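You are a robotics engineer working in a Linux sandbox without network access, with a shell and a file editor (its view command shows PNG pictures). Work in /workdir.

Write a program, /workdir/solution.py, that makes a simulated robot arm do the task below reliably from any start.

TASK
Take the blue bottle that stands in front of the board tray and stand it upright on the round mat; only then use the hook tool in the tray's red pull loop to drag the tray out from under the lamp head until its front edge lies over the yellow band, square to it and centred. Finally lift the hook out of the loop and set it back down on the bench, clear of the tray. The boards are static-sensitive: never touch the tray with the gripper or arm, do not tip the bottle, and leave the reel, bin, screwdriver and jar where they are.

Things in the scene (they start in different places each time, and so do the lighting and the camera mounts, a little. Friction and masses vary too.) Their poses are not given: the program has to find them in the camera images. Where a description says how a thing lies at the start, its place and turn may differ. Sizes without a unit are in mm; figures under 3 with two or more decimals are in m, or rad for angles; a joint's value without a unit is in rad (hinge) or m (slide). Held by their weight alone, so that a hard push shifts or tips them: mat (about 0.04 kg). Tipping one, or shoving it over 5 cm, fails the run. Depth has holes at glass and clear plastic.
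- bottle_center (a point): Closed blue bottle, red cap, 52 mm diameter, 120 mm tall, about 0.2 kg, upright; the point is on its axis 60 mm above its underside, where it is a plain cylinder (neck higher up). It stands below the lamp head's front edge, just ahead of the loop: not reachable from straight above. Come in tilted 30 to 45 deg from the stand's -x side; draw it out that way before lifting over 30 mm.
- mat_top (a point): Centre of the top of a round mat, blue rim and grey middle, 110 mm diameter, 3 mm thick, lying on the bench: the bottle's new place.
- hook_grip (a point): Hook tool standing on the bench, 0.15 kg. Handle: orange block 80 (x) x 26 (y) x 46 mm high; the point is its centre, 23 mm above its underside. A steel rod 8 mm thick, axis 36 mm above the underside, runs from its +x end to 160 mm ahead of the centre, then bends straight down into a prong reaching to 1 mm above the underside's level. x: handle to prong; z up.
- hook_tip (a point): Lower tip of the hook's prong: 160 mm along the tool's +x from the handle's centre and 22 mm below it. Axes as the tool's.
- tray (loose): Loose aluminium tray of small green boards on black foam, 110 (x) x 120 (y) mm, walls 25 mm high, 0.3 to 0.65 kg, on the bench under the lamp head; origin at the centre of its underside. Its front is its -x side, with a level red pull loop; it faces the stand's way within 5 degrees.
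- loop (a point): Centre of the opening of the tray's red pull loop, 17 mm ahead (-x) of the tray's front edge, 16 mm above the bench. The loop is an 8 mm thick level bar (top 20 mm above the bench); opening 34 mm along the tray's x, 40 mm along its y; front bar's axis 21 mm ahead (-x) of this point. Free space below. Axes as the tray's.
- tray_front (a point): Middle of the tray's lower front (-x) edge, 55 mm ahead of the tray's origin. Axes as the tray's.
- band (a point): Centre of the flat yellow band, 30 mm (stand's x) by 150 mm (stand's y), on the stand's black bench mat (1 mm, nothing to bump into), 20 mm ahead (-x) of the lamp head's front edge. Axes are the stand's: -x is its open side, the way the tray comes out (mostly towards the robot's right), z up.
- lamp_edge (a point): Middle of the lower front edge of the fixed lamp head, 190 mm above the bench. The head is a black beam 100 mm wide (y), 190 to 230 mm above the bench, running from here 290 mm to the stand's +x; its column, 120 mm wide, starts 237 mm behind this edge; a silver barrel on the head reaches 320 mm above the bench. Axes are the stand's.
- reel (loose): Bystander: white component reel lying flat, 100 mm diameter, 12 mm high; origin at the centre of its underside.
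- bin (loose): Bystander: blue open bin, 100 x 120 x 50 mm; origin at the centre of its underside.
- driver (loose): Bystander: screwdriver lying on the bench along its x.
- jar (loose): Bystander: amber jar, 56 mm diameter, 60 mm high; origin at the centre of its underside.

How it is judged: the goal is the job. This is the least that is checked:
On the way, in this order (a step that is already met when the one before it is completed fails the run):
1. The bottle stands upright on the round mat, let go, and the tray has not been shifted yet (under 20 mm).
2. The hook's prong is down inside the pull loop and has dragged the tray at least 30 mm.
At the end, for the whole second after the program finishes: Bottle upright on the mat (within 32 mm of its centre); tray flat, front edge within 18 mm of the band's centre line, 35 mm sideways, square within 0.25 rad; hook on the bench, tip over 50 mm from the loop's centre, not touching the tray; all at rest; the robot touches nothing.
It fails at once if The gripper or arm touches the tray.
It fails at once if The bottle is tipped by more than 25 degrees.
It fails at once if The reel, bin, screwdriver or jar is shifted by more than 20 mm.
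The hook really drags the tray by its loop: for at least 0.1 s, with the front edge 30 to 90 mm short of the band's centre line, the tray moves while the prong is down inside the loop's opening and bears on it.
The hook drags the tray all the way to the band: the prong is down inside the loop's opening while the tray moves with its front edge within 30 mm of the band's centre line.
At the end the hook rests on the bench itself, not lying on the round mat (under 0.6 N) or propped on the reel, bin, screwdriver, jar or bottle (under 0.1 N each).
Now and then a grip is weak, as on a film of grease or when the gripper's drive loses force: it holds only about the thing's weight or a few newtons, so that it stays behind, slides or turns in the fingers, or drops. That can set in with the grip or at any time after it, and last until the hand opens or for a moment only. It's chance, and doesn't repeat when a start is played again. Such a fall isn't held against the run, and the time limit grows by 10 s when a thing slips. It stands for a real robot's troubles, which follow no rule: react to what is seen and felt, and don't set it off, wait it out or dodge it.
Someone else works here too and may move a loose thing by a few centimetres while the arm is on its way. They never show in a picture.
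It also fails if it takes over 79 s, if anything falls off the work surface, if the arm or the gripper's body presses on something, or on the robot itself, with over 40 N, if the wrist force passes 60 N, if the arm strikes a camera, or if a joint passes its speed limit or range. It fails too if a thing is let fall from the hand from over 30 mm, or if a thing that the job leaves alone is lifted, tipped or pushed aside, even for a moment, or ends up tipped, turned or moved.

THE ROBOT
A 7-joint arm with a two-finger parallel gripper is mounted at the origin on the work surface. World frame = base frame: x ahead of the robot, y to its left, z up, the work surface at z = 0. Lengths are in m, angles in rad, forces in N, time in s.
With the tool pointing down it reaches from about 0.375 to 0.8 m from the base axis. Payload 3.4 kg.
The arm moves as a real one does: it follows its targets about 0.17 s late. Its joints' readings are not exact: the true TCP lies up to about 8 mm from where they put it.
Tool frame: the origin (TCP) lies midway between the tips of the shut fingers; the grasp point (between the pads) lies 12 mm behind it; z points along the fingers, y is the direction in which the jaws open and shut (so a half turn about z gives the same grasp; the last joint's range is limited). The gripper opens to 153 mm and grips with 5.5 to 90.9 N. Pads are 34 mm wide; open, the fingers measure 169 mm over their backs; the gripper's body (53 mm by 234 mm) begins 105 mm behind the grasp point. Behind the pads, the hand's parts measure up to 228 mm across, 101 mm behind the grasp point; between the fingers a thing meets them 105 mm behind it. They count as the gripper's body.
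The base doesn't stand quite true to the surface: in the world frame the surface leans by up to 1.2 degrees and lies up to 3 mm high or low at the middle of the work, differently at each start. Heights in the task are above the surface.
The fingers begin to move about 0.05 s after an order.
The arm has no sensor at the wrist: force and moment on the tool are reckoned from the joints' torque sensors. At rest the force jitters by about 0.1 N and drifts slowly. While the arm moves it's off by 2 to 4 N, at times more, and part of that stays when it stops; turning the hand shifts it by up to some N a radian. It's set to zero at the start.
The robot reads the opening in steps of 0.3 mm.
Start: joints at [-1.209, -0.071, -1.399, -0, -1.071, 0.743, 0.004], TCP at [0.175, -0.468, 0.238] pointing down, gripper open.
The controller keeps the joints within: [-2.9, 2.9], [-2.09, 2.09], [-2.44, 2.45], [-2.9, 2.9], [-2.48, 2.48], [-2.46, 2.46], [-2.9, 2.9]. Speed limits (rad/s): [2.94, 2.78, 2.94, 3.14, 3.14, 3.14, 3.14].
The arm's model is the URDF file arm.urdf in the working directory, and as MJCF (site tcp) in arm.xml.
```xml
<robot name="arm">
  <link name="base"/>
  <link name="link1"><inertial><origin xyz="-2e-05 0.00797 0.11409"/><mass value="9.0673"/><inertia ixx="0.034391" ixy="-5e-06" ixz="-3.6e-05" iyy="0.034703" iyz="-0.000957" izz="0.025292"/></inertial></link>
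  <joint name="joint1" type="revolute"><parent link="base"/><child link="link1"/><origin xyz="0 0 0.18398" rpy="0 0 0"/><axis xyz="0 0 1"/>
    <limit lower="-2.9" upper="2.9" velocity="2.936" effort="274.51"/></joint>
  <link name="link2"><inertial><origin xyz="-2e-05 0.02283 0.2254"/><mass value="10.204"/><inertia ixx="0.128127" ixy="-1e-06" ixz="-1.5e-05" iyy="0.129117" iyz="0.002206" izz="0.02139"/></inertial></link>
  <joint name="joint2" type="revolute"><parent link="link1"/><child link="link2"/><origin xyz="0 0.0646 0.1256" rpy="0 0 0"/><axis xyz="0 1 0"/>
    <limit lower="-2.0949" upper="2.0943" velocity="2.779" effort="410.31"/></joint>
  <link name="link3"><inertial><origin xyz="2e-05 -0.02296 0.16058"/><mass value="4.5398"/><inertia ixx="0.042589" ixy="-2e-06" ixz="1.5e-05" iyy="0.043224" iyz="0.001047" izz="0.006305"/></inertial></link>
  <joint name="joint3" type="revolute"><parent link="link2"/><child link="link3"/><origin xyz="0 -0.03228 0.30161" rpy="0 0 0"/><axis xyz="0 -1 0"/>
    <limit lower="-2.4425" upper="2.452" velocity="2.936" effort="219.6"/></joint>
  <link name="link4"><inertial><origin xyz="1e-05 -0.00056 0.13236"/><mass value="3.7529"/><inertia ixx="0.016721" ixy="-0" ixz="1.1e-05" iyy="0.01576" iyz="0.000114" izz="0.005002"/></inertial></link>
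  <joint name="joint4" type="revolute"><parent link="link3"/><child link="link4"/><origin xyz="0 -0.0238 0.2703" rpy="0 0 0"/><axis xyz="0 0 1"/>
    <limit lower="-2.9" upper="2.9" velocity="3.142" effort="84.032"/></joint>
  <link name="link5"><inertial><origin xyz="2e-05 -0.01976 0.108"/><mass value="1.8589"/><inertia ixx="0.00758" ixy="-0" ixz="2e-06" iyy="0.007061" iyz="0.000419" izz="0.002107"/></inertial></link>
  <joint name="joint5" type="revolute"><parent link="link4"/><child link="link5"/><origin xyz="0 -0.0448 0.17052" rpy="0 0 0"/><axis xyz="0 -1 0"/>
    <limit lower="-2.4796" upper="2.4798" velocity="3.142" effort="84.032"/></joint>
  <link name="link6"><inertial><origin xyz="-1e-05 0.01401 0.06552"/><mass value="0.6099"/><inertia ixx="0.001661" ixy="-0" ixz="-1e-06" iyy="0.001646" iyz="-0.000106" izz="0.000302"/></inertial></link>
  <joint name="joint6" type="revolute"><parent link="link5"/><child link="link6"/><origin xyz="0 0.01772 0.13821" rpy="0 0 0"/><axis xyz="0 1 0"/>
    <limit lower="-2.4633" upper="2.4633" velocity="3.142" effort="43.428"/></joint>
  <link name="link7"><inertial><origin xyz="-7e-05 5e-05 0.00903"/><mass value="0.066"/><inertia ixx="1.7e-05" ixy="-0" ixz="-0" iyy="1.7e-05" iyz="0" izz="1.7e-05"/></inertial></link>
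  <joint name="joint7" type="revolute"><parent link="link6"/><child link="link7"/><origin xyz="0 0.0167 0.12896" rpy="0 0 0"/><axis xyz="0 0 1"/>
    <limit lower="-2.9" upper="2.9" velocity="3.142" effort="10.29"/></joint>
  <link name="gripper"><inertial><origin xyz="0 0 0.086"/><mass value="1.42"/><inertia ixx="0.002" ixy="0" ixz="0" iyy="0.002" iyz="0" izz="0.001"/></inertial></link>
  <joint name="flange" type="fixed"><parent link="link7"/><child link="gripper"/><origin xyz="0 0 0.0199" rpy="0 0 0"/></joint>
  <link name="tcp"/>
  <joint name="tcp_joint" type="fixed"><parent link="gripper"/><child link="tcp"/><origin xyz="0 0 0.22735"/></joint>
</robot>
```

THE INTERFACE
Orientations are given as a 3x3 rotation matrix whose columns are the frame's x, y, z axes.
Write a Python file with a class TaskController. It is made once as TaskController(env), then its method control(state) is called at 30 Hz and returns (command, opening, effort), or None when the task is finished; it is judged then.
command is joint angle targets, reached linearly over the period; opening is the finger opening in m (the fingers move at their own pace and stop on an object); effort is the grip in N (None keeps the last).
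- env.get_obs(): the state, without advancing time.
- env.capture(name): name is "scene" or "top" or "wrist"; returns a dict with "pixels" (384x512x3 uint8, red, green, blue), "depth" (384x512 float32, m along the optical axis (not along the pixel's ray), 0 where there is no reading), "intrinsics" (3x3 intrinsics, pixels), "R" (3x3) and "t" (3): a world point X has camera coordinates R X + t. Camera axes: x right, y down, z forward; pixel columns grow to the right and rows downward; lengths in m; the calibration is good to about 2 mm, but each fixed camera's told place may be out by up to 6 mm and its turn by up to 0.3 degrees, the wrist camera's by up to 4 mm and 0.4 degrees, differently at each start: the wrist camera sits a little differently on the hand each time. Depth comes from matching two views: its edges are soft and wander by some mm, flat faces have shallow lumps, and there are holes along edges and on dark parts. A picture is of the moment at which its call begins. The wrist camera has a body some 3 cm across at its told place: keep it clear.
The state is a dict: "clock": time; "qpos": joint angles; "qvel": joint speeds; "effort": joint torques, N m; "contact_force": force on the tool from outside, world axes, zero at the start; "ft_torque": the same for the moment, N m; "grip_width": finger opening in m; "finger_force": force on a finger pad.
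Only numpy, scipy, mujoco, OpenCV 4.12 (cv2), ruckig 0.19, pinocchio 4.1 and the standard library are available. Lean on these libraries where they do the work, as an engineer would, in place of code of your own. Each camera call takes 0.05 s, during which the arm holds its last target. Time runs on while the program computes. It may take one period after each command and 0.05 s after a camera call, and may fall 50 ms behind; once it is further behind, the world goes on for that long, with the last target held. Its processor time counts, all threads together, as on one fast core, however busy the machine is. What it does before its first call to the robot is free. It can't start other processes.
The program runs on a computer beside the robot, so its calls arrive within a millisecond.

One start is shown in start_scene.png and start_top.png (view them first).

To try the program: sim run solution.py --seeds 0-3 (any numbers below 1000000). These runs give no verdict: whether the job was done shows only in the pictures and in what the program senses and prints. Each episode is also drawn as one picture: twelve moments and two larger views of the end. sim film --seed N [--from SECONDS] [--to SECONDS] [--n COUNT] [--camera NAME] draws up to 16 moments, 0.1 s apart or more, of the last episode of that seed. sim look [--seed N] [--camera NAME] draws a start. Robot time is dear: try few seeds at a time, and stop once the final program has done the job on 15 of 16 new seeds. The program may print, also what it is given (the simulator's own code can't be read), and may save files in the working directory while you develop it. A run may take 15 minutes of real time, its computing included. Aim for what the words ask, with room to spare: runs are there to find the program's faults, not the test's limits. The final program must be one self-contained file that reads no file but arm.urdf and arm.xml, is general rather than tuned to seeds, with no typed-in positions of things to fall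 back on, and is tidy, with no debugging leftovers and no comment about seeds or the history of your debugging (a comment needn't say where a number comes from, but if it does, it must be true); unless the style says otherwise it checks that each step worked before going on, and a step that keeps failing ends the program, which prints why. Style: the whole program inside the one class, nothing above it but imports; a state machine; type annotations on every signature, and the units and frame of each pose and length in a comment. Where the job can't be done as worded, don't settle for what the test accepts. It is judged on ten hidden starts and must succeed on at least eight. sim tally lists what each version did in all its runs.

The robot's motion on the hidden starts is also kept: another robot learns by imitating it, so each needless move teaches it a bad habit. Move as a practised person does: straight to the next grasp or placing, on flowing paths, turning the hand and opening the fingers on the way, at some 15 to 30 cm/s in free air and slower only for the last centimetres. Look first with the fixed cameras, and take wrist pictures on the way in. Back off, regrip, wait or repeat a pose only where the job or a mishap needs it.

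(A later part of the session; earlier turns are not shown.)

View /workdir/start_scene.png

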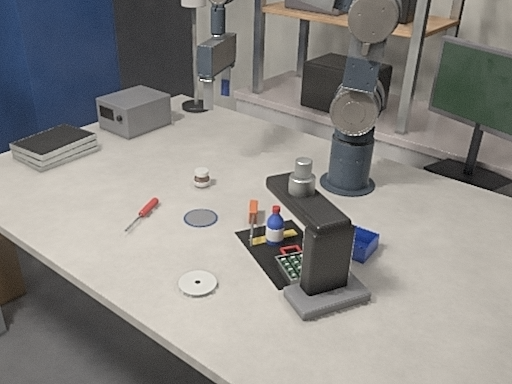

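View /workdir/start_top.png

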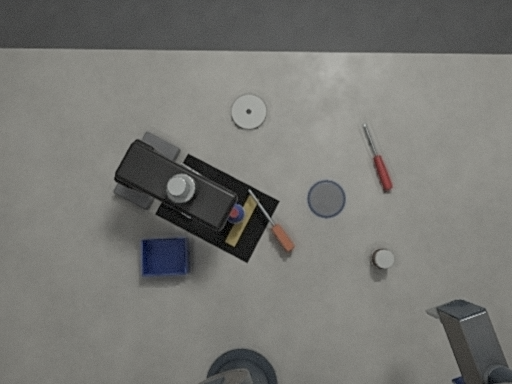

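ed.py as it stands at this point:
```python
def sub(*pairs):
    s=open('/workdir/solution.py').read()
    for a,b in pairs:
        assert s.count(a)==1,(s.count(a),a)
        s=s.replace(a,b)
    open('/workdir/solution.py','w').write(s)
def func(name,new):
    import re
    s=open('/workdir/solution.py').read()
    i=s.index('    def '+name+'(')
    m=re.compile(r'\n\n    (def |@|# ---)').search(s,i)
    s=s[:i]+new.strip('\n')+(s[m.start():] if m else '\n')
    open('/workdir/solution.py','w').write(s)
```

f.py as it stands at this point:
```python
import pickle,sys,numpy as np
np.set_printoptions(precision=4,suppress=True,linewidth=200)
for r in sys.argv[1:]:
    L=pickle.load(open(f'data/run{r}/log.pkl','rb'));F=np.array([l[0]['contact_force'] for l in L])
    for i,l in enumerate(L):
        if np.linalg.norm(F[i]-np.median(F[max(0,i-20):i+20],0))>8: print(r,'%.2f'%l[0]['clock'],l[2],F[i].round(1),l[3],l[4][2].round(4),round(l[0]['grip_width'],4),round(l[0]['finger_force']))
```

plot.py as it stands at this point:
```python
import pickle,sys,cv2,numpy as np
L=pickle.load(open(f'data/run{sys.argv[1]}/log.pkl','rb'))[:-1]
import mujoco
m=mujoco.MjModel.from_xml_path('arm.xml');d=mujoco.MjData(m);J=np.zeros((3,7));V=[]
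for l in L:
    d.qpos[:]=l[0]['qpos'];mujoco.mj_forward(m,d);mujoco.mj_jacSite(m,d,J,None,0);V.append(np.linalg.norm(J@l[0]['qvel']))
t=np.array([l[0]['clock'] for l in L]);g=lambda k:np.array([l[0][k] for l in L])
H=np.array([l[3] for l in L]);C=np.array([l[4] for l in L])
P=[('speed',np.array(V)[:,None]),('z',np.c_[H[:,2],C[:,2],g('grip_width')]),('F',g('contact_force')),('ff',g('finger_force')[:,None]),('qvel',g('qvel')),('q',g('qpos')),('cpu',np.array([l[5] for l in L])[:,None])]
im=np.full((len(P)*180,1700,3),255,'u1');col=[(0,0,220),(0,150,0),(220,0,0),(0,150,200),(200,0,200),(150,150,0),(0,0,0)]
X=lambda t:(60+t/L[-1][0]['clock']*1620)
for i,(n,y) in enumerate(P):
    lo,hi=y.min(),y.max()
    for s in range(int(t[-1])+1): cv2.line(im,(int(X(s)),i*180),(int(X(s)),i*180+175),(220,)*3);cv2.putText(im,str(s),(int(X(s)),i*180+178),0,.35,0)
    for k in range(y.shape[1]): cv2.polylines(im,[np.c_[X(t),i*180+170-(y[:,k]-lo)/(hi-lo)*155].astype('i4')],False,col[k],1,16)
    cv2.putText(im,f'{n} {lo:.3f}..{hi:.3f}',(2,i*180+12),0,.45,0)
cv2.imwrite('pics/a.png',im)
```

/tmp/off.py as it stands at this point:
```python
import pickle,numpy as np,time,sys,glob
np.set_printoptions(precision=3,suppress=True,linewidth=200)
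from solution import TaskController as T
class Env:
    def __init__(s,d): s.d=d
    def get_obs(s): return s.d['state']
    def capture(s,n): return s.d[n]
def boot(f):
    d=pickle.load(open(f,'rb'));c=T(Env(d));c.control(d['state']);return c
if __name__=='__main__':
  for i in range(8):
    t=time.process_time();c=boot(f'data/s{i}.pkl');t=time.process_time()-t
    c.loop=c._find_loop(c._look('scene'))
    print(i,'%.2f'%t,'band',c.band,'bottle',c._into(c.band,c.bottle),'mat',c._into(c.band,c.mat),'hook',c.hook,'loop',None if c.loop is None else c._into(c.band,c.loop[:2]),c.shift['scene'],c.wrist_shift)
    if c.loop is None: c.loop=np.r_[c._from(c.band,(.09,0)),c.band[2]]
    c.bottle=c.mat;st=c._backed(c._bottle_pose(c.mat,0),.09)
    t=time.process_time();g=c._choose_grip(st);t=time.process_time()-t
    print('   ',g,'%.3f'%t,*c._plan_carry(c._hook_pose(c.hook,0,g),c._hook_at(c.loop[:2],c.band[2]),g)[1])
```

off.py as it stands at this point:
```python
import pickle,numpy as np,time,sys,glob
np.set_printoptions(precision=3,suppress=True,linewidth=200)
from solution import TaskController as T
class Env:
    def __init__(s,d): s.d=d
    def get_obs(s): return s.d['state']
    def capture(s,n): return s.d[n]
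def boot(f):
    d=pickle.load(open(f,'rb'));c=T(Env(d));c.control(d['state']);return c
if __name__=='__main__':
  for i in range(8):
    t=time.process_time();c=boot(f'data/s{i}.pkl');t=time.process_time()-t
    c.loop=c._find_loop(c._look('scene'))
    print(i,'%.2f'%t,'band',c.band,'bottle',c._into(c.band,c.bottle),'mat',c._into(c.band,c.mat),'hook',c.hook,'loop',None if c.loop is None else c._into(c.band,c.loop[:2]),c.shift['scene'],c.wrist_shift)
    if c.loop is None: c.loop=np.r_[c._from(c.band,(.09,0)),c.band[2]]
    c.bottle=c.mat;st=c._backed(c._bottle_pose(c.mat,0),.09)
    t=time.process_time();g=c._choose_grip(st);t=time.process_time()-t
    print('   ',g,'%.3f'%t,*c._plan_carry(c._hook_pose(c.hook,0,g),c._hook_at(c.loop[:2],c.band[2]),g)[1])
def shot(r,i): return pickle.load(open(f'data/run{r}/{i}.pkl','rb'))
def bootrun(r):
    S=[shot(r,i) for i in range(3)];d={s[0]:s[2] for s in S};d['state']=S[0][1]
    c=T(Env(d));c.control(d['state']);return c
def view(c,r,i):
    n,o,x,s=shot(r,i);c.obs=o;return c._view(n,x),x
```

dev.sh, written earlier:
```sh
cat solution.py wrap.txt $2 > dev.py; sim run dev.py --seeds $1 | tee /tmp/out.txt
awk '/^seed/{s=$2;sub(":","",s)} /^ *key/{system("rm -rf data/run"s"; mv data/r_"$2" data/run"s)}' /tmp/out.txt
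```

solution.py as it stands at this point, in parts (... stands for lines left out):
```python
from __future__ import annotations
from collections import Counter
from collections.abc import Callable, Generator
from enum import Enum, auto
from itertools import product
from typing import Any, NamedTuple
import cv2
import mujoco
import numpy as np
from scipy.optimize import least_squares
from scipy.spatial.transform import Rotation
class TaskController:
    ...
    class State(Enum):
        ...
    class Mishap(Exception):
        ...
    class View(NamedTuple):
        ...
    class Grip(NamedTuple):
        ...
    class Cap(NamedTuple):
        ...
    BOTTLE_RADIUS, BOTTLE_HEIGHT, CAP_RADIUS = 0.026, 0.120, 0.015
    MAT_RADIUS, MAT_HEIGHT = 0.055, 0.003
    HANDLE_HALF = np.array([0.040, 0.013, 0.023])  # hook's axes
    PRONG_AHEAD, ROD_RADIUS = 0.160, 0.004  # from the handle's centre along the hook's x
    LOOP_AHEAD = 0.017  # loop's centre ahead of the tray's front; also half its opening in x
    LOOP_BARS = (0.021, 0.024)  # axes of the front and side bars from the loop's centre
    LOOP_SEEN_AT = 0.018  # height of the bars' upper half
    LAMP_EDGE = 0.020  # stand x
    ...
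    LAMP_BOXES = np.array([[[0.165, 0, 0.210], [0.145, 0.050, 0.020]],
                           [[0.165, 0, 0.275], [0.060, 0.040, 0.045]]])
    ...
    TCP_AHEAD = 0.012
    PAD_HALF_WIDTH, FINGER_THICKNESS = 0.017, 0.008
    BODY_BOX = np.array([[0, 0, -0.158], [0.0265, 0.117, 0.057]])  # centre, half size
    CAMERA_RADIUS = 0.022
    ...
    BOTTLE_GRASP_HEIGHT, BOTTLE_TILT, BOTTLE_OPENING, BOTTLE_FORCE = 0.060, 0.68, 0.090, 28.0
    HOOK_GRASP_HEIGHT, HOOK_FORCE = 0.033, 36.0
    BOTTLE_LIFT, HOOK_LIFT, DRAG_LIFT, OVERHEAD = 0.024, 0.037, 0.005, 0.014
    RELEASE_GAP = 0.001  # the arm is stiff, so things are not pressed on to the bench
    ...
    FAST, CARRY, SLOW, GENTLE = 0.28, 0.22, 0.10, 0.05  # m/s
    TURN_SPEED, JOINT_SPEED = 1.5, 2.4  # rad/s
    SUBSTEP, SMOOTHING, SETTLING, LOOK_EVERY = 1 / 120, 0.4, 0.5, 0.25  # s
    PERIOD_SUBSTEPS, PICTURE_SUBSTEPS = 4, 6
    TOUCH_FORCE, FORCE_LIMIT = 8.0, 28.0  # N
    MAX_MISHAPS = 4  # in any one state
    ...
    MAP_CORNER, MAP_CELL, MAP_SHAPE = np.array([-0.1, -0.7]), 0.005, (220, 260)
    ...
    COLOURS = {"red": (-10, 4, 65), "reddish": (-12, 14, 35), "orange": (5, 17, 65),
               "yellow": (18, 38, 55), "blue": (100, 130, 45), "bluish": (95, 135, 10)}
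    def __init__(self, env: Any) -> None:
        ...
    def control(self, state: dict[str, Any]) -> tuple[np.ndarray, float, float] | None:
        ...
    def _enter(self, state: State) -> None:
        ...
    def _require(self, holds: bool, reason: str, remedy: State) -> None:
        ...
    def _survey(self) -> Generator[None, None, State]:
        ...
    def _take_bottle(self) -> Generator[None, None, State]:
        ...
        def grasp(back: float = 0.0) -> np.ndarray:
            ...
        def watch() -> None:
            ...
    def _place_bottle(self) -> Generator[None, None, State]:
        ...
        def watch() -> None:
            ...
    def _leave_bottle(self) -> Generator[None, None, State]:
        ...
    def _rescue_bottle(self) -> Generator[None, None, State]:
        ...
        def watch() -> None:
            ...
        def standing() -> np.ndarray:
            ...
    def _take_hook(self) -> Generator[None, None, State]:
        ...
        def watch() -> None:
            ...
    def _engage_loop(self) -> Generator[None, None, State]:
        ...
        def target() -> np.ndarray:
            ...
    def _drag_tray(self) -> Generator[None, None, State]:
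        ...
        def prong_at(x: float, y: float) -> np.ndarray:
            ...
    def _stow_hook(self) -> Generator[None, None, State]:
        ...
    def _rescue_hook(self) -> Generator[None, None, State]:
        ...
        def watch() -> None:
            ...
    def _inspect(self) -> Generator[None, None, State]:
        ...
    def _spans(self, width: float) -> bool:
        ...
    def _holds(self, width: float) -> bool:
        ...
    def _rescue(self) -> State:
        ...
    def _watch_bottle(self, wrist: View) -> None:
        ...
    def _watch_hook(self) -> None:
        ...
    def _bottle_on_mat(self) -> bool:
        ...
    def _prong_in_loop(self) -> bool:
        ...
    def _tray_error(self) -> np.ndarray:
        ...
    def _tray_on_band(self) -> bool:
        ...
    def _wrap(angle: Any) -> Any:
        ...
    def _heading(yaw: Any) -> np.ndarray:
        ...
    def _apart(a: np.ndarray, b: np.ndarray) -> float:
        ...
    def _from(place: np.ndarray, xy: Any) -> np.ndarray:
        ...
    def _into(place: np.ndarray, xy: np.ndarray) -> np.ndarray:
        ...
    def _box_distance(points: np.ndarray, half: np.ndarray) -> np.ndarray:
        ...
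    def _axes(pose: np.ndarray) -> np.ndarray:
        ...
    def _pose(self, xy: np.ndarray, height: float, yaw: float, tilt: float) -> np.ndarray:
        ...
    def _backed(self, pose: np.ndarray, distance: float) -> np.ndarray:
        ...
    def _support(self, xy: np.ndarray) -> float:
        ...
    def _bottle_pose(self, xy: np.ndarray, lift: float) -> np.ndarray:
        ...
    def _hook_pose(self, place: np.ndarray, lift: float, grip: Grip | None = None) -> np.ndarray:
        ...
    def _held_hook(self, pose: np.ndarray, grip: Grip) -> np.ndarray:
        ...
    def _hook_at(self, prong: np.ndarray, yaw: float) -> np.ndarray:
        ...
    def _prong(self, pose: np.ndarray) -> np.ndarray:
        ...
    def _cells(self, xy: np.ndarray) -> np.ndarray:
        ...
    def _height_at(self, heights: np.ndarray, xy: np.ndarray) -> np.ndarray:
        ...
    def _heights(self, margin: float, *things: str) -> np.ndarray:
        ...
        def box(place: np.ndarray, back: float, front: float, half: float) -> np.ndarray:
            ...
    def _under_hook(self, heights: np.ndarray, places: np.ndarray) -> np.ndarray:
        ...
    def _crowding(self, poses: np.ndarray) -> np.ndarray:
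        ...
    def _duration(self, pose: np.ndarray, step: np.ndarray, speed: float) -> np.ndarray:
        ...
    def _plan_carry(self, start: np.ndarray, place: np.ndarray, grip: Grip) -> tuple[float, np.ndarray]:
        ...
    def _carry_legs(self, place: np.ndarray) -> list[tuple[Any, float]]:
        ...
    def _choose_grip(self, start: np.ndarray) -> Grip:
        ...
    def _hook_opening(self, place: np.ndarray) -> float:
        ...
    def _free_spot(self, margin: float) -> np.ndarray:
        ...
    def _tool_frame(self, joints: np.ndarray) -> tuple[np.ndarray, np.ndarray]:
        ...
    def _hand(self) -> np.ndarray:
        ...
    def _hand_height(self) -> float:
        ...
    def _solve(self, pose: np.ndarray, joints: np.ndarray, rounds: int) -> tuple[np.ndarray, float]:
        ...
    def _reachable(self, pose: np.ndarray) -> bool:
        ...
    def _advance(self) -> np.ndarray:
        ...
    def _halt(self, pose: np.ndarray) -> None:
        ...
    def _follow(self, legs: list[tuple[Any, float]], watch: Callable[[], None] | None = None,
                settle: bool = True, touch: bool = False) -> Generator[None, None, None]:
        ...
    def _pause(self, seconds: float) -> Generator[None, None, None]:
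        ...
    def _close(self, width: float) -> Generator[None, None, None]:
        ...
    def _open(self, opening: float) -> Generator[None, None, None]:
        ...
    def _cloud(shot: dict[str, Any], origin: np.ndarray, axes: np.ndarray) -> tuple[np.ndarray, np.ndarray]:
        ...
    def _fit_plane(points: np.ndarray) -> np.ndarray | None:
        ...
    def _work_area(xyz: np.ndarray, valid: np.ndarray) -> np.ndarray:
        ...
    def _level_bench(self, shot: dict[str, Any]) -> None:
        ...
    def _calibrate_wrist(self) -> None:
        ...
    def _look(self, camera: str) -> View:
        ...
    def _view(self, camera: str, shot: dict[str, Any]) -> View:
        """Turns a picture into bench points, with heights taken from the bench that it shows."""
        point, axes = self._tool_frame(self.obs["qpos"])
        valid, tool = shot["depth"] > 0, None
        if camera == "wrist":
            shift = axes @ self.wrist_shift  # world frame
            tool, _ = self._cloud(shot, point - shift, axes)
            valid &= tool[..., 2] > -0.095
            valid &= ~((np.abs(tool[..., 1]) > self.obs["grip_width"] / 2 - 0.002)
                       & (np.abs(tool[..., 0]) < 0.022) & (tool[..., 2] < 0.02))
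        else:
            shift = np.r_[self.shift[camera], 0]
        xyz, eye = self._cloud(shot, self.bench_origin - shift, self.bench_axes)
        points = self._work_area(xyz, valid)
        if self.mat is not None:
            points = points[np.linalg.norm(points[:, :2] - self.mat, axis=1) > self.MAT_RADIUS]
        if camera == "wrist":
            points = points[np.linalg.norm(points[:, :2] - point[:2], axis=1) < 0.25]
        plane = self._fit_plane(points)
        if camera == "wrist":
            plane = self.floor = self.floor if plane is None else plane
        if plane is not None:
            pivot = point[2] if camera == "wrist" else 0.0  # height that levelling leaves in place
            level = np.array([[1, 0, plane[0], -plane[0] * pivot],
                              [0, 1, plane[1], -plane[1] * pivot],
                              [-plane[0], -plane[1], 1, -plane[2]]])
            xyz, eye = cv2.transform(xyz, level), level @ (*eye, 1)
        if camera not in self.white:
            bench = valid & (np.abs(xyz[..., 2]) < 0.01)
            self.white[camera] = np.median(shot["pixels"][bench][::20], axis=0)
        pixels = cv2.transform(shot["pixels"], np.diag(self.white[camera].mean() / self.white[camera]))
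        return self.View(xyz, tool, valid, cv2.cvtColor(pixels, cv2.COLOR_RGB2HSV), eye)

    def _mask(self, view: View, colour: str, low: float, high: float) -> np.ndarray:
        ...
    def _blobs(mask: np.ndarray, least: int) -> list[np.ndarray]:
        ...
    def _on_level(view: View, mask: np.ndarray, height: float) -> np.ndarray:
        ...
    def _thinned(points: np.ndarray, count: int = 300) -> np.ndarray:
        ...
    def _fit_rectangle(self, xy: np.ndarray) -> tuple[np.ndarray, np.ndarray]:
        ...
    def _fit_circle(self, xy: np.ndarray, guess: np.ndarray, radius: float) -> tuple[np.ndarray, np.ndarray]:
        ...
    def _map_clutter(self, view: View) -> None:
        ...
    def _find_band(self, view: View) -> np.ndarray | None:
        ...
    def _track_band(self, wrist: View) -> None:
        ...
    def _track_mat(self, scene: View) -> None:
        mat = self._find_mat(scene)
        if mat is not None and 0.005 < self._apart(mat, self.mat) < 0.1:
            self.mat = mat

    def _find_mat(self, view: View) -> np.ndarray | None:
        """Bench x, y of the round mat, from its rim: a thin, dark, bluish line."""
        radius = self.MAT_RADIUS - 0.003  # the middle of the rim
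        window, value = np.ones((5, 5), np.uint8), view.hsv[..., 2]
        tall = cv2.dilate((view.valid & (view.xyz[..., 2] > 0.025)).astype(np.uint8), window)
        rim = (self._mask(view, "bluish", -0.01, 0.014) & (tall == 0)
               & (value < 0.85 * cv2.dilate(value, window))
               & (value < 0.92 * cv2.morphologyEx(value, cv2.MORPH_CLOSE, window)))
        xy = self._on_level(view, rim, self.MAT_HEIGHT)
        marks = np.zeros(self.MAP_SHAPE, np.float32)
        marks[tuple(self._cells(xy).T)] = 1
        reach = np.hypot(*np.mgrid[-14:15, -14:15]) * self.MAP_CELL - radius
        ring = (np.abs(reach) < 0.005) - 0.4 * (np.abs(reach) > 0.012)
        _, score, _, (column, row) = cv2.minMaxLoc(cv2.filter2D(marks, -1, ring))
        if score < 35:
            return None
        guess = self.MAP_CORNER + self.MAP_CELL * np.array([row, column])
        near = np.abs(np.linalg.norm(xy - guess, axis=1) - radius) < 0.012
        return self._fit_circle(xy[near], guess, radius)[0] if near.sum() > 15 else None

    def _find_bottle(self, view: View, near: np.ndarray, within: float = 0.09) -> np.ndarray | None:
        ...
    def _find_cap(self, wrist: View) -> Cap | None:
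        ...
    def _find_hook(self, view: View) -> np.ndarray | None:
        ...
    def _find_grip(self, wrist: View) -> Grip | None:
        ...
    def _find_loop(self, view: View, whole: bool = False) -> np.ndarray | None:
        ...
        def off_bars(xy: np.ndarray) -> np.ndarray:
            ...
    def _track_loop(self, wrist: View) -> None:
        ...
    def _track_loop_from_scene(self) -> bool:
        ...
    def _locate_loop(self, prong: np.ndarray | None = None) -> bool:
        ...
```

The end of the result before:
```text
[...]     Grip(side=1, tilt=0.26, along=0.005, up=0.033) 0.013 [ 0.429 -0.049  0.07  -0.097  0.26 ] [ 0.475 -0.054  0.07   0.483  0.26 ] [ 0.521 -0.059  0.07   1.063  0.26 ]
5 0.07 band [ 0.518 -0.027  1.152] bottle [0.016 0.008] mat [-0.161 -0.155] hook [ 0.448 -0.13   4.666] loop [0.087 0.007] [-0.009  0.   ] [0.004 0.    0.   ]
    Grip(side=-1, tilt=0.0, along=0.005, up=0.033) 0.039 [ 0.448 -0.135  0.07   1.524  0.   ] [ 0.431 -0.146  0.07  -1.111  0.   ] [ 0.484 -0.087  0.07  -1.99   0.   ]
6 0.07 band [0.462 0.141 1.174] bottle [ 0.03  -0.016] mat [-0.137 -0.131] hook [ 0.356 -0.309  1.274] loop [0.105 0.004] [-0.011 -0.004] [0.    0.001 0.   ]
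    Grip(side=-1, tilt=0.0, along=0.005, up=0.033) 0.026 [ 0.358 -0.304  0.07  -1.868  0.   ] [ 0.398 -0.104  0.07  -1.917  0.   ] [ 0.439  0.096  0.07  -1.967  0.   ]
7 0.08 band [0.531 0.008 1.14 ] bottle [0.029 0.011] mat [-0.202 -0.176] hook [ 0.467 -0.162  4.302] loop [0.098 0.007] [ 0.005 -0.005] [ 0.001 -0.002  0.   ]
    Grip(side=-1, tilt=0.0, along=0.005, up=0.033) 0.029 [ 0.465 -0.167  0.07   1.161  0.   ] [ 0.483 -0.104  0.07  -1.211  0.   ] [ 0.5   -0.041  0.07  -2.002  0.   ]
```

```bash
cd /workdir; cat > e5.py <<'E'
from ed import *
sub(('''        marks = np.zeros(''','''        if self.mat is not None:
            xy = xy[np.linalg.norm(xy - self.mat, axis=1) < radius + 0.08]
        marks = np.zeros('''),('if score < 35:','if score < 30:'),
('''        mat = self._find_mat(scene)
        if mat is not None and 0.005 < self._apart(mat, self.mat) < 0.1:
''','''        """Follows any move of the mat, from above if the scene camera misses it."""
        if (mat := self._find_mat(scene)) is None:
            mat = self._find_mat(self._look("top"))
        if mat is not None and self._apart(mat, self.mat) > 0.005:
'''))
E
python3 e5.py; bash dev.sh 11-16; python3 f.py 11 12 13 14 15 16
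```

```text
seed 11: ran (18.03 s)
  peaks (forces smoothed over 0.04 s; joint_speed as a share of its limit): {'wrist_N': 4.38, 'joint_speed': 0.76}
  printed:
    Done: bottle 7 mm from the mat's centre, tray front (-1, 5) mm and -0.03 rad from the band, prong 76 mm from the loop.
    key 0.03173
seed 12: ran (22.72 s, 0.06 s of it while the program computed)
  peaks (forces smoothed over 0.04 s; joint_speed as a share of its limit): {'wrist_N': 9.95, 'joint_speed': 0.53}
  printed:
    11.4 s, ENGAGE_LOOP: the grip gave way -> RESCUE_HOOK
    Done: bottle 6 mm from the mat's centre, tray front (1, -3) mm and -0.00 rad from the band, prong 74 mm from the loop.
    key 0.05799
seed 13: ran (19.65 s)
  peaks (forces smoothed over 0.04 s; joint_speed as a share of its limit): {'wrist_N': 4.83, 'joint_speed': 0.5}; upsets: ['mat was moved 32 mm at 2.2 s']
  printed:
    Done: bottle 6 mm from the mat's centre, tray front (-0, 5) mm and -0.04 rad from the band, prong 73 mm from the loop.
    key 0.03905
seed 14: ran (18.22 s)
  peaks (forces smoothed over 0.04 s; joint_speed as a share of its limit): {'wrist_N': 4.2, 'joint_speed': 0.57}
  printed:
    Done: bottle 6 mm from the mat's centre, tray front (3, -2) mm and 0.03 rad from the band, prong 76 mm from the loop.
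    key 0.06634
seed 15: ran (20.1 s)
  peaks (forces smoothed over 0.04 s; joint_speed as a share of its limit): {'wrist_N': 4.27, 'joint_speed': 0.59}
  printed:
    14.3 s, DRAG_TRAY: the prong is not in the loop -> ENGAGE_LOOP
    Done: bottle 3 mm from the mat's centre, tray front (8, -5) mm and 0.00 rad from the band, prong 80 mm from the loop.
    key 0.04015
seed 16: ran (19.45 s)
  peaks (forces smoothed over 0.04 s; joint_speed as a share of its limit): {'wrist_N': 7.39, 'joint_speed': 0.32}; upsets: ['mat was moved 20 mm at 1.9 s']
  printed:
    9.6 s, ENGAGE_LOOP: the grip gave way -> RESCUE_HOOK
    Done: bottle 6 mm from the mat's centre, tray front (-0, -3) mm and 0.02 rad from the band, prong 74 mm from the loop.
    key 0.02675
seed 11 drawn, picture: /workdir/pics/film_23_11.png
seed 12 drawn, picture: /workdir/pics/film_23_12.png
seed 13 drawn, picture: /workdir/pics/film_23_13.png
seed 14 drawn, picture: /workdir/pics/film_23_14.png
seed 15 drawn, picture: /workdir/pics/film_23_15.png
seed 16 drawn, picture: /workdir/pics/film_23_16.png
6 run
12 7.05 LEAVE_BOTTLE [ 0.9 -2.6  7.5] [ 0.5556 -0.1147  0.0667  1.1245  0.6806] 0.0667 0.0512 28
12 10.18 TAKE_HOOK [1.  0.9 8.4] [ 0.403  -0.1875  0.0384  1.5224 -0.0006] 0.038 0.0259 36
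14 9.67 TAKE_HOOK [-1.4  0.4  8.5] [ 0.4356 -0.277   0.0334  0.2904  0.0014] 0.033 0.0259 36
```

```bash
cd /workdir; grep "loop\|===\|band \[" data/run15/txt | cut -c1-100; awk '$1>10.9&&$1<14.5' data/run12/txt| cut -c1-100;  awk '$1>9.3&&$1<11.5' data/run16/txt| cut -c1-100; python3 plot.py 11
```

View /workdir/pics/film_23_15.png

View /workdir/pics/a.png

```text
0.00 === SURVEY [ 0.1751 -0.4682  0.2503 -1.213  -0.0006]
0.05 #1 scene _find_band [0.5354 0.1774 1.0663] floor [0. 0.] 0.0000
0.18 === TAKE_BOTTLE [ 0.1753 -0.4636  0.2583 -1.2131  0.016 ]
4.45 === PLACE_BOTTLE [0.5339 0.2003 0.055  1.0654 0.6806]
4.87 #12 wrist _find_loop [0.5838 0.2592 1.0477] floor [-0.0106 -0.0159] -0.0053
5.15 #13 wrist _find_loop None floor [-0.0115 -0.0167] -0.0055
5.43 #14 wrist _find_loop [0.5831 0.2582 1.0497] floor [-0.0173 -0.0181] -0.0043
5.72 #15 wrist _find_loop [0.5828 0.2575 1.0481] floor [-0.0177 -0.0139] -0.0043
6.00 #16 wrist _find_loop [0.5825 0.2569 1.0504] floor [-0.0138 -0.0098] -0.0048
6.30 #18 wrist _find_loop [0.5822 0.2565 1.0445] floor [-0.013  -0.0089] -0.0050
6.58 #19 wrist _find_loop [0.5815 0.2571 1.0504] floor [-0.0123 -0.0094] -0.0049
6.87 #20 wrist _find_loop [0.5818 0.2569 1.0565] floor [-0.0119 -0.0085] -0.0050
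6.95 === LEAVE_BOTTLE [ 0.6243 -0.0357  0.0594  1.0667  0.6798]
7.03 #22 wrist _find_loop [0.5819 0.257  1.0524] floor [-0.0118 -0.0089] -0.0049
7.13 #24 scene _find_loop [0.5912 0.2661 1.0675] floor [-0.0118 -0.0089] -0.0049
7.25 === TAKE_HOOK [ 0.6259 -0.0359  0.06    1.0672  0.6803]
9.97 === ENGAGE_LOOP [ 0.4275 -0.2317  0.0301 -0.1962  0.2621]
12.00 #38 scene _find_loop [0.5911 0.2654 1.0462] floor [-0.0149 -0.008 ] -0.0048
12.65 === DRAG_TRAY [0.5097 0.1256 0.0534 1.0649 0.2597]
14.32 #47 top _find_loop [0.5369 0.1685 1.0301] floor [-0.0137 -0.0026] -0.0041
14.32 === ENGAGE_LOOP [0.4503 0.0228 0.0351 1.0646 0.2595]
14.72 #49 scene _find_loop [0.5353 0.166  1.1099] floor [-0.0135 -0.0045] -0.0041
15.45 === DRAG_TRAY [0.4642 0.0385 0.0489 1.0664 0.2566]
16.15 #55 top _find_loop [0.5356 0.1669 1.0556] floor [-0.0137 -0.0034] -0.0040
16.15 === STOW_HOOK [0.4504 0.0216 0.035  1.0638 0.2581]
17.85 === INSPECT [ 0.4209 -0.0308  0.0315  1.0673  0.2583]
18.70 #62 top _find_loop [0.5358 0.1669 1.0668] floor [-0.0149 -0.0108] -0.0038
18.75 === DONE [ 0.4121 -0.0466  0.0973  1.0661  0.2583]
11.18 #35 wrist _find_grip [-1.      0.0125  0.0038  0.0328] floor [-0.0213 -0.0077] 0.0050
11.40 === RESCUE_HOOK [ 0.4083 -0.1519  0.0737  0.8864  0.0007]
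11.40 #36 wrist _find_grip [-1.      0.0103  0.0037  0.0329] floor [-0.0218 -0.0067] 0.0050
11.40 #36 wrist _free_spot [ 0.4122 -0.1369 -2.4719] floor [-0.0218 -0.0067] 0.0050
11.52 #37 wrist _find_grip [-1.     -0.0471  0.0036  0.0382] floor [-0.022  -0.0064] 0.0050
11.80 #38 wrist _find_grip [-1.     -0.0483  0.0035  0.0383] floor [-0.0217 -0.0059] 0.0049
12.08 #39 wrist _find_grip [-1.     -0.0197  0.0037  0.0382] floor [-0.0217 -0.0059] 0.0051
12.67 #40 wrist _find_grip [-1.      0.0172  0.0036  0.0391] floor [-0.0217 -0.0058] 0.0051
12.72 #41 top _find_loop None floor [-0.0217 -0.0058] 0.0051
12.77 #42 scene _find_loop [0.5116 0.2458 1.0566] floor [-0.0217 -0.0058] 0.0051
12.77 === TAKE_HOOK [ 0.4092 -0.1396  0.0443  0.6697  0.0004]
12.77 #42 scene _choose_grip [-1.     0.     0.005  0.033] floor [-0.0217 -0.0058] 0.0051
12.85 #43 wrist _find_hook [ 0.4128 -0.136   3.8209] floor [-0.0216 -0.0058] 0.0051
13.13 #44 wrist _find_hook [ 0.4128 -0.136   3.8169] floor [-0.0217 -0.0059] 0.0051
13.68 #45 wrist _find_grip [-1.      0.0252  0.0042  0.0324] floor [-0.0216 -0.0058] 0.0051
13.68 === ENGAGE_LOOP [ 0.4086 -0.1394  0.0379  0.679  -0.0005]
13.77 #46 wrist _find_grip [-1.      0.0201  0.0044  0.0324] floor [-0.0215 -0.0058] 0.0051
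14.05 #47 wrist _find_grip [-1.      0.0213  0.0043  0.0324] floor [-0.0217 -0.0059] 0.0051
14.33 #48 wrist _find_grip [-1.      0.0201  0.004   0.0324] floor [-0.0216 -0.0058] 0.0049
9.43 #30 wrist _find_grip [1.     0.2621 0.0055 0.0334] floor [-0.0116  0.0005] 0.0020
9.43 === ENGAGE_LOOP [ 0.4305 -0.3043  0.0355  1.376   0.2594]
9.52 #31 wrist _find_grip [1.     0.2663 0.0053 0.0334] floor [-0.0114  0.0005] 0.0020
9.60 === RESCUE_HOOK [ 0.4306 -0.3043  0.0353  1.3758  0.2594]
9.60 #32 wrist _find_grip [1.     0.2617 0.0052 0.0331] floor [-0.0117  0.0001] 0.0020
10.05 #33 wrist _find_grip [1.     0.2585 0.0055 0.033 ] floor [-0.0116  0.0004] 0.0020
10.10 #34 top _find_loop None floor [-0.0116  0.0004] 0.0020
10.15 #35 scene _find_loop [0.5098 0.1934 1.2349] floor [-0.0116  0.0004] 0.0020
10.15 === TAKE_HOOK [ 0.4302 -0.3039  0.0352  1.3759  0.26  ]
10.15 #35 scene _choose_grip [1.    0.26  0.005 0.033] floor [-0.0116  0.0004] 0.0020
10.23 #36 wrist _find_hook None floor [-0.0117  0.0001] 0.0021
10.52 #37 wrist _find_hook None floor [-0.0115  0.0006] 0.0020
11.00 #38 wrist _find_grip [1.     0.266  0.0058 0.0332] floor [-0.0115  0.0001] 0.0020
11.00 === ENGAGE_LOOP [ 0.4304 -0.3041  0.0354  1.3764  0.2598]
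11.08 #39 wrist _find_grip [1.     0.2617 0.006  0.0331] floor [-0.0116  0.0003] 0.0020
11.37 #40 wrist _find_grip [1.     0.267  0.0055 0.0332] floor [-0.0115 -0.    ] 0.0021
```

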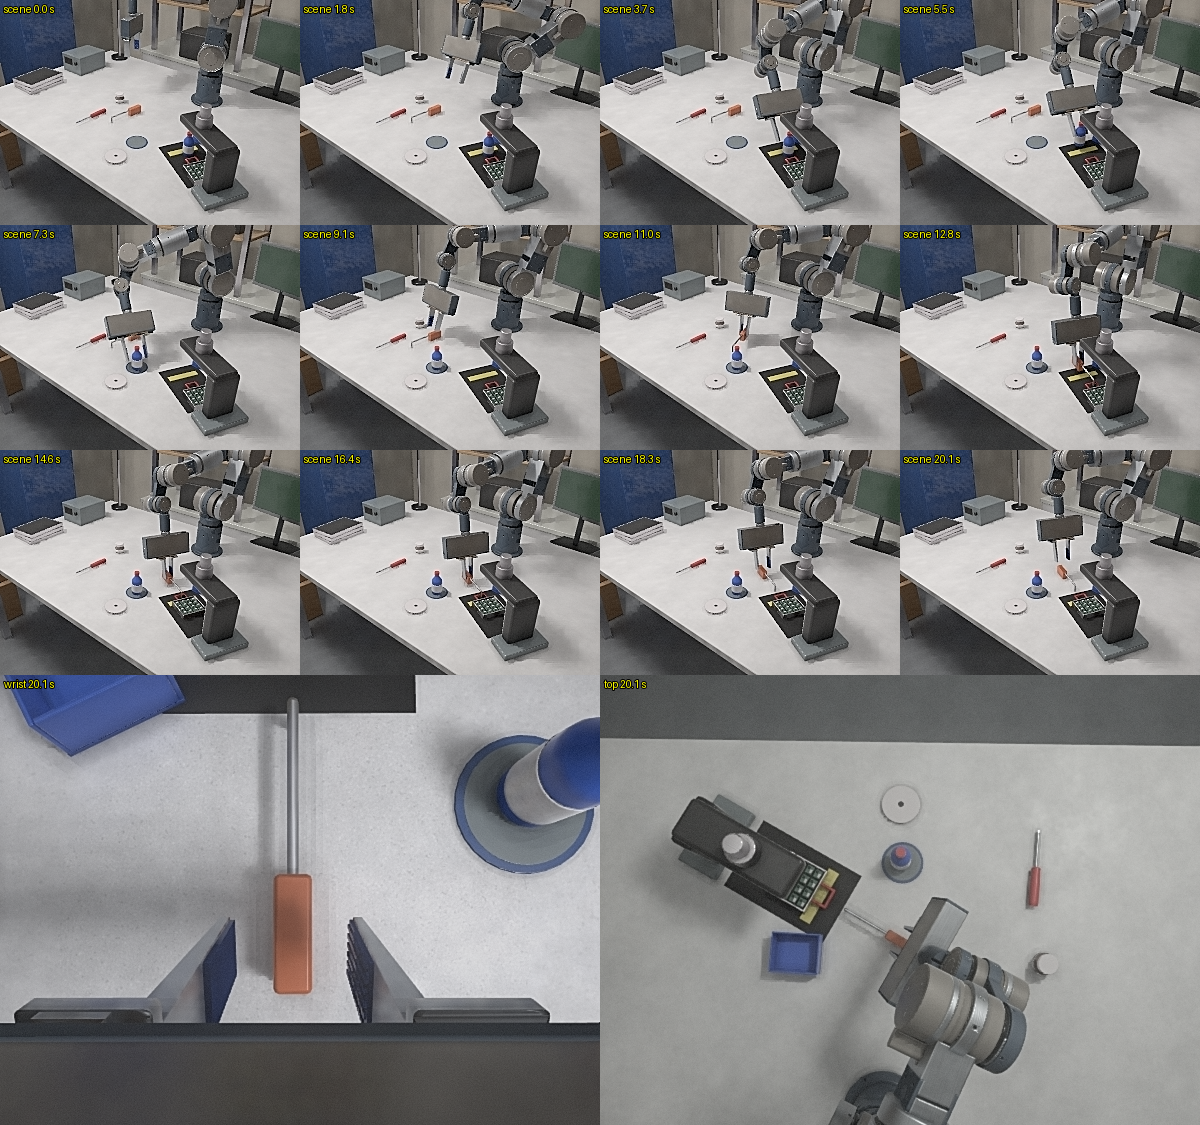

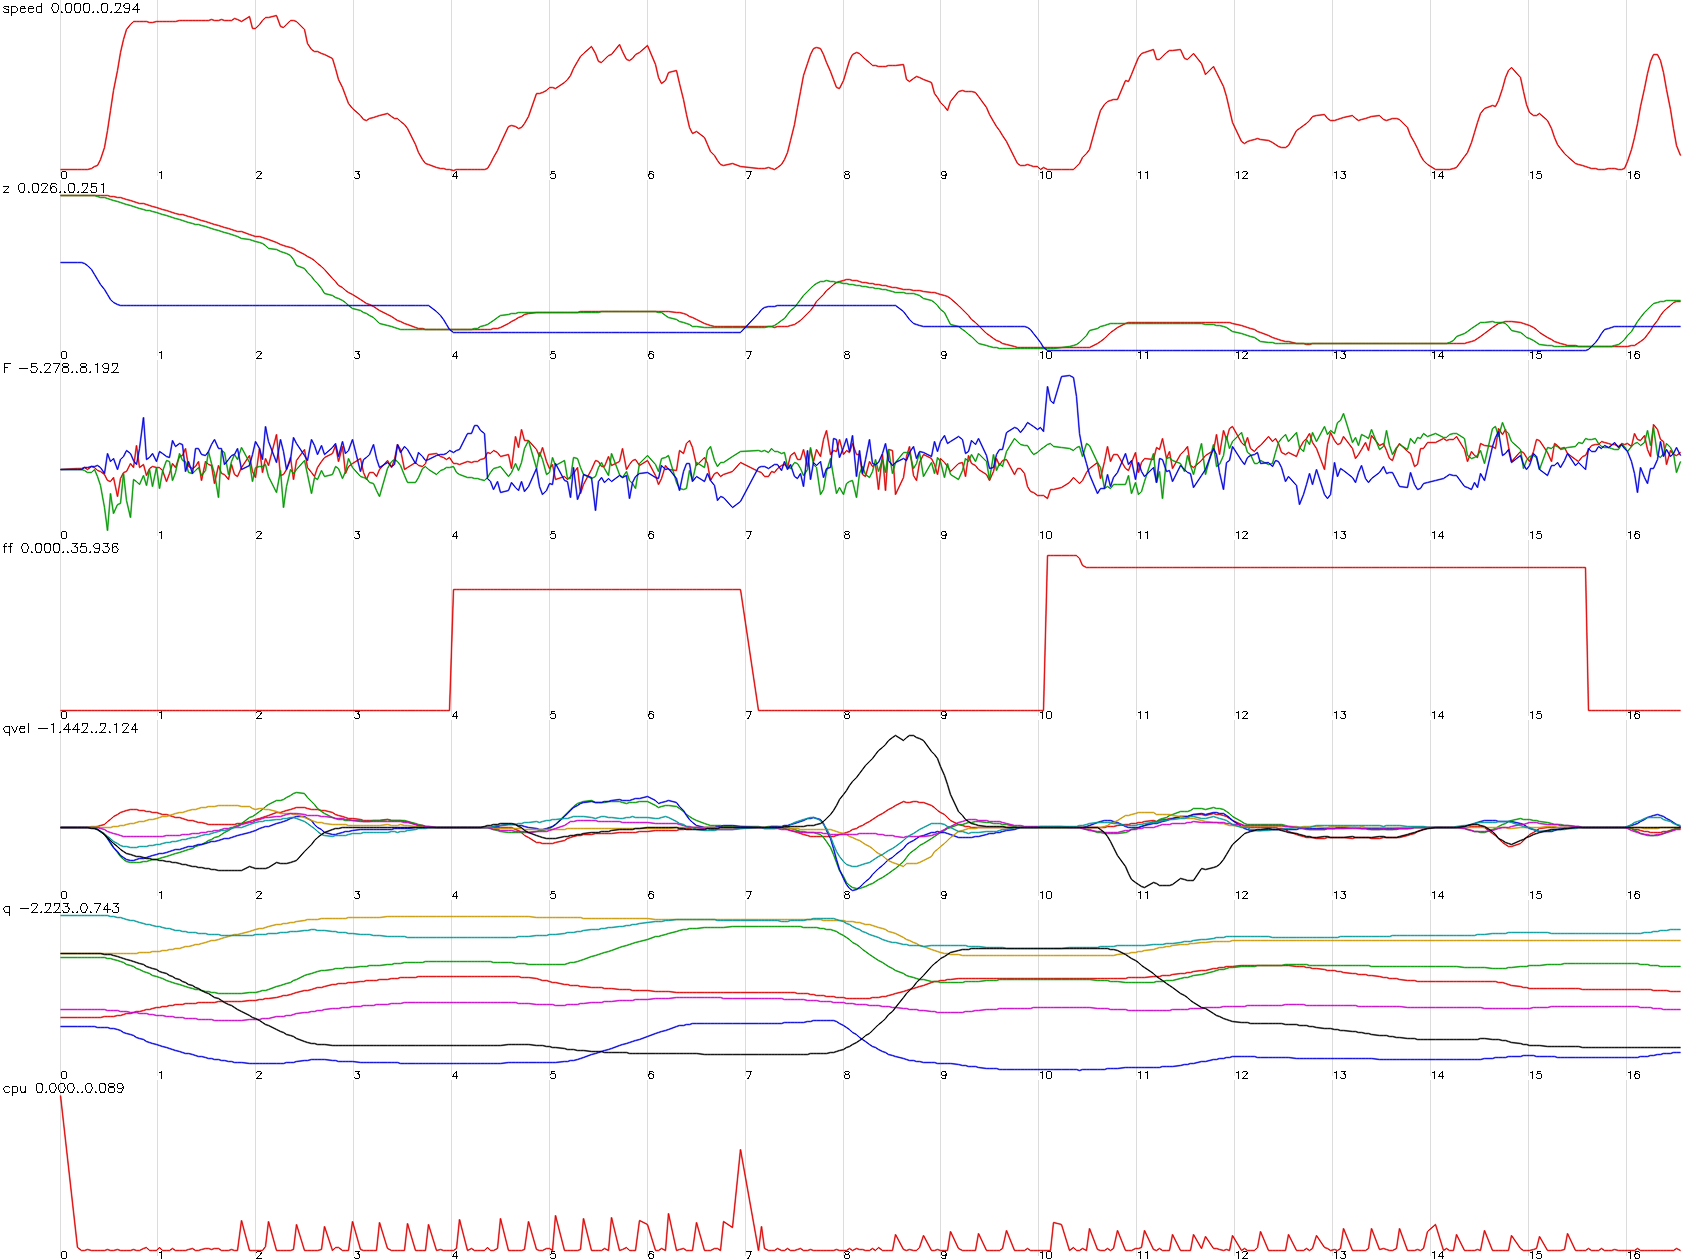

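```bash
cd /workdir; cat > v9.py <<'E'
from off import *
import cv2
for r in range(5,17):
    c=bootrun(r);out=[]
    for i in range(26):
        if shot(r,i)[0]!='scene' and (i<6 and i!=2 or shot(r,i)[3]=='LEAVE_BOTTLE'):
            v,x=view(c,r,i);b=c._blobs(c._mask(v,'yellow',-.012,.012),30)
            if b:
                m=np.any(b,0);m2=m&(v.hsv[...,2]>.55*cv2.dilate(v.hsv[...,2]*m,np.ones((7,7))))
                out.append(shot(r,i)[0][0]+''.join(str((c._fit_rectangle(c._on_level(v,k,.001))[1]*1e3).round().astype(int)) for k in (m,m2)))
    print(r,*out)
E
OMP_NUM_THREADS=1 python3 v9.py; for r in 11 13 14 15; do grep _find_grip data/run$r/txt | sed 's/.*_find_grip \[ *//' | awk '{printf "%.3f ",$2}'; echo; done
```

```text
5 t[153  35][149  32] w[151  36][148  30] w[153  36][148  30] w[152  36][148  30] w[151  35][147  31] t[152  39][148  32]
6 t[156  42][149  31] w[153  37][148  31] w[153  37][148  30] w[151  36][147  30] w[152  36][148  30] t[157  43][149  32]
7 t[156  40][149  31] w[151  35][147  30] w[152  35][148  30] w[151  35][148  30] w[151  35][148  30] t[157  44][149  32]
8 t[152  34][149  31] w[150  34][148  31] w[151  35][148  31] w[152  37][148  31] w[151  36][148  30] t[152  37][147  31]
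9 t[157  43][149  32] w[153  37][148  32] w[152  37][148  32] w[152  36][148  32] w[150  34][147  29] t[156  44][147  32]
10 t[156  41][144  32] w[152  36][148  30] w[152  36][148  30] w[152  35][148  30] w[151  35][147  30] t[158  43][143  32]
11 t[155  40][148  32] w[153  39][150  36] w[153  39][149  36] w[153  39][148  36] w[96 36][93 29] t[158  45][146  32]
12 t[151  36][147  31] w[152  36][148  30] w[152  37][148  30] w[150  36][147  30] w[137  37][135  31] t[152  43][146  32]
13 t[154  40][146  32] w[153  36][148  30] w[152  37][147  30] w[152  35][146  30] w[152  36][148  30] t[155  42][147  32]
14 t[155  39][150  31] w[153  36][148  30] w[152  36][148  30] w[153  36][148  30] w[152  36][148  30] t[156  41][150  32]
15 t[156  42][148  32] w[155  42][151  39] w[154  42][150  38] w[153  41][149  37] w[127  37][124  30] t[155  42][147  32]
16 t[156  37][150  32] w[152  37][148  30] w[153  36][148  30] w[153  36][148  30] w[150  34][148  30] t[154  36][149  32]
0.278 0.275 0.275 0.271 0.276 0.272 0.275 0.277 0.280 0.276 0.276 0.273 0.276 0.273 0.276 0.275 0.276 0.278 0.272 0.274 
-0.139 -0.139 -0.140 -0.141 -0.139 -0.141 -0.141 -0.142 -0.136 -0.138 -0.139 -0.140 -0.140 -0.138 -0.137 -0.141 -0.138 -0.138 -0.138 -0.142 -0.139 -0.141 -0.139 -0.139 
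0.018 0.021 0.017 0.018 0.014 0.020 0.018 0.017 0.016 0.016 0.017 0.018 0.015 0.021 0.015 0.019 0.020 0.019 0.017 0.019 0.018 0.018 
0.281 0.285 0.287 0.284 0.284 0.285 0.284 0.282 0.283 0.284 0.283 0.279 0.282 0.286 0.279 0.283 0.284 0.284 0.287 0.283 0.282 0.286 0.288 0.281 0.281 0.281 0.285
```

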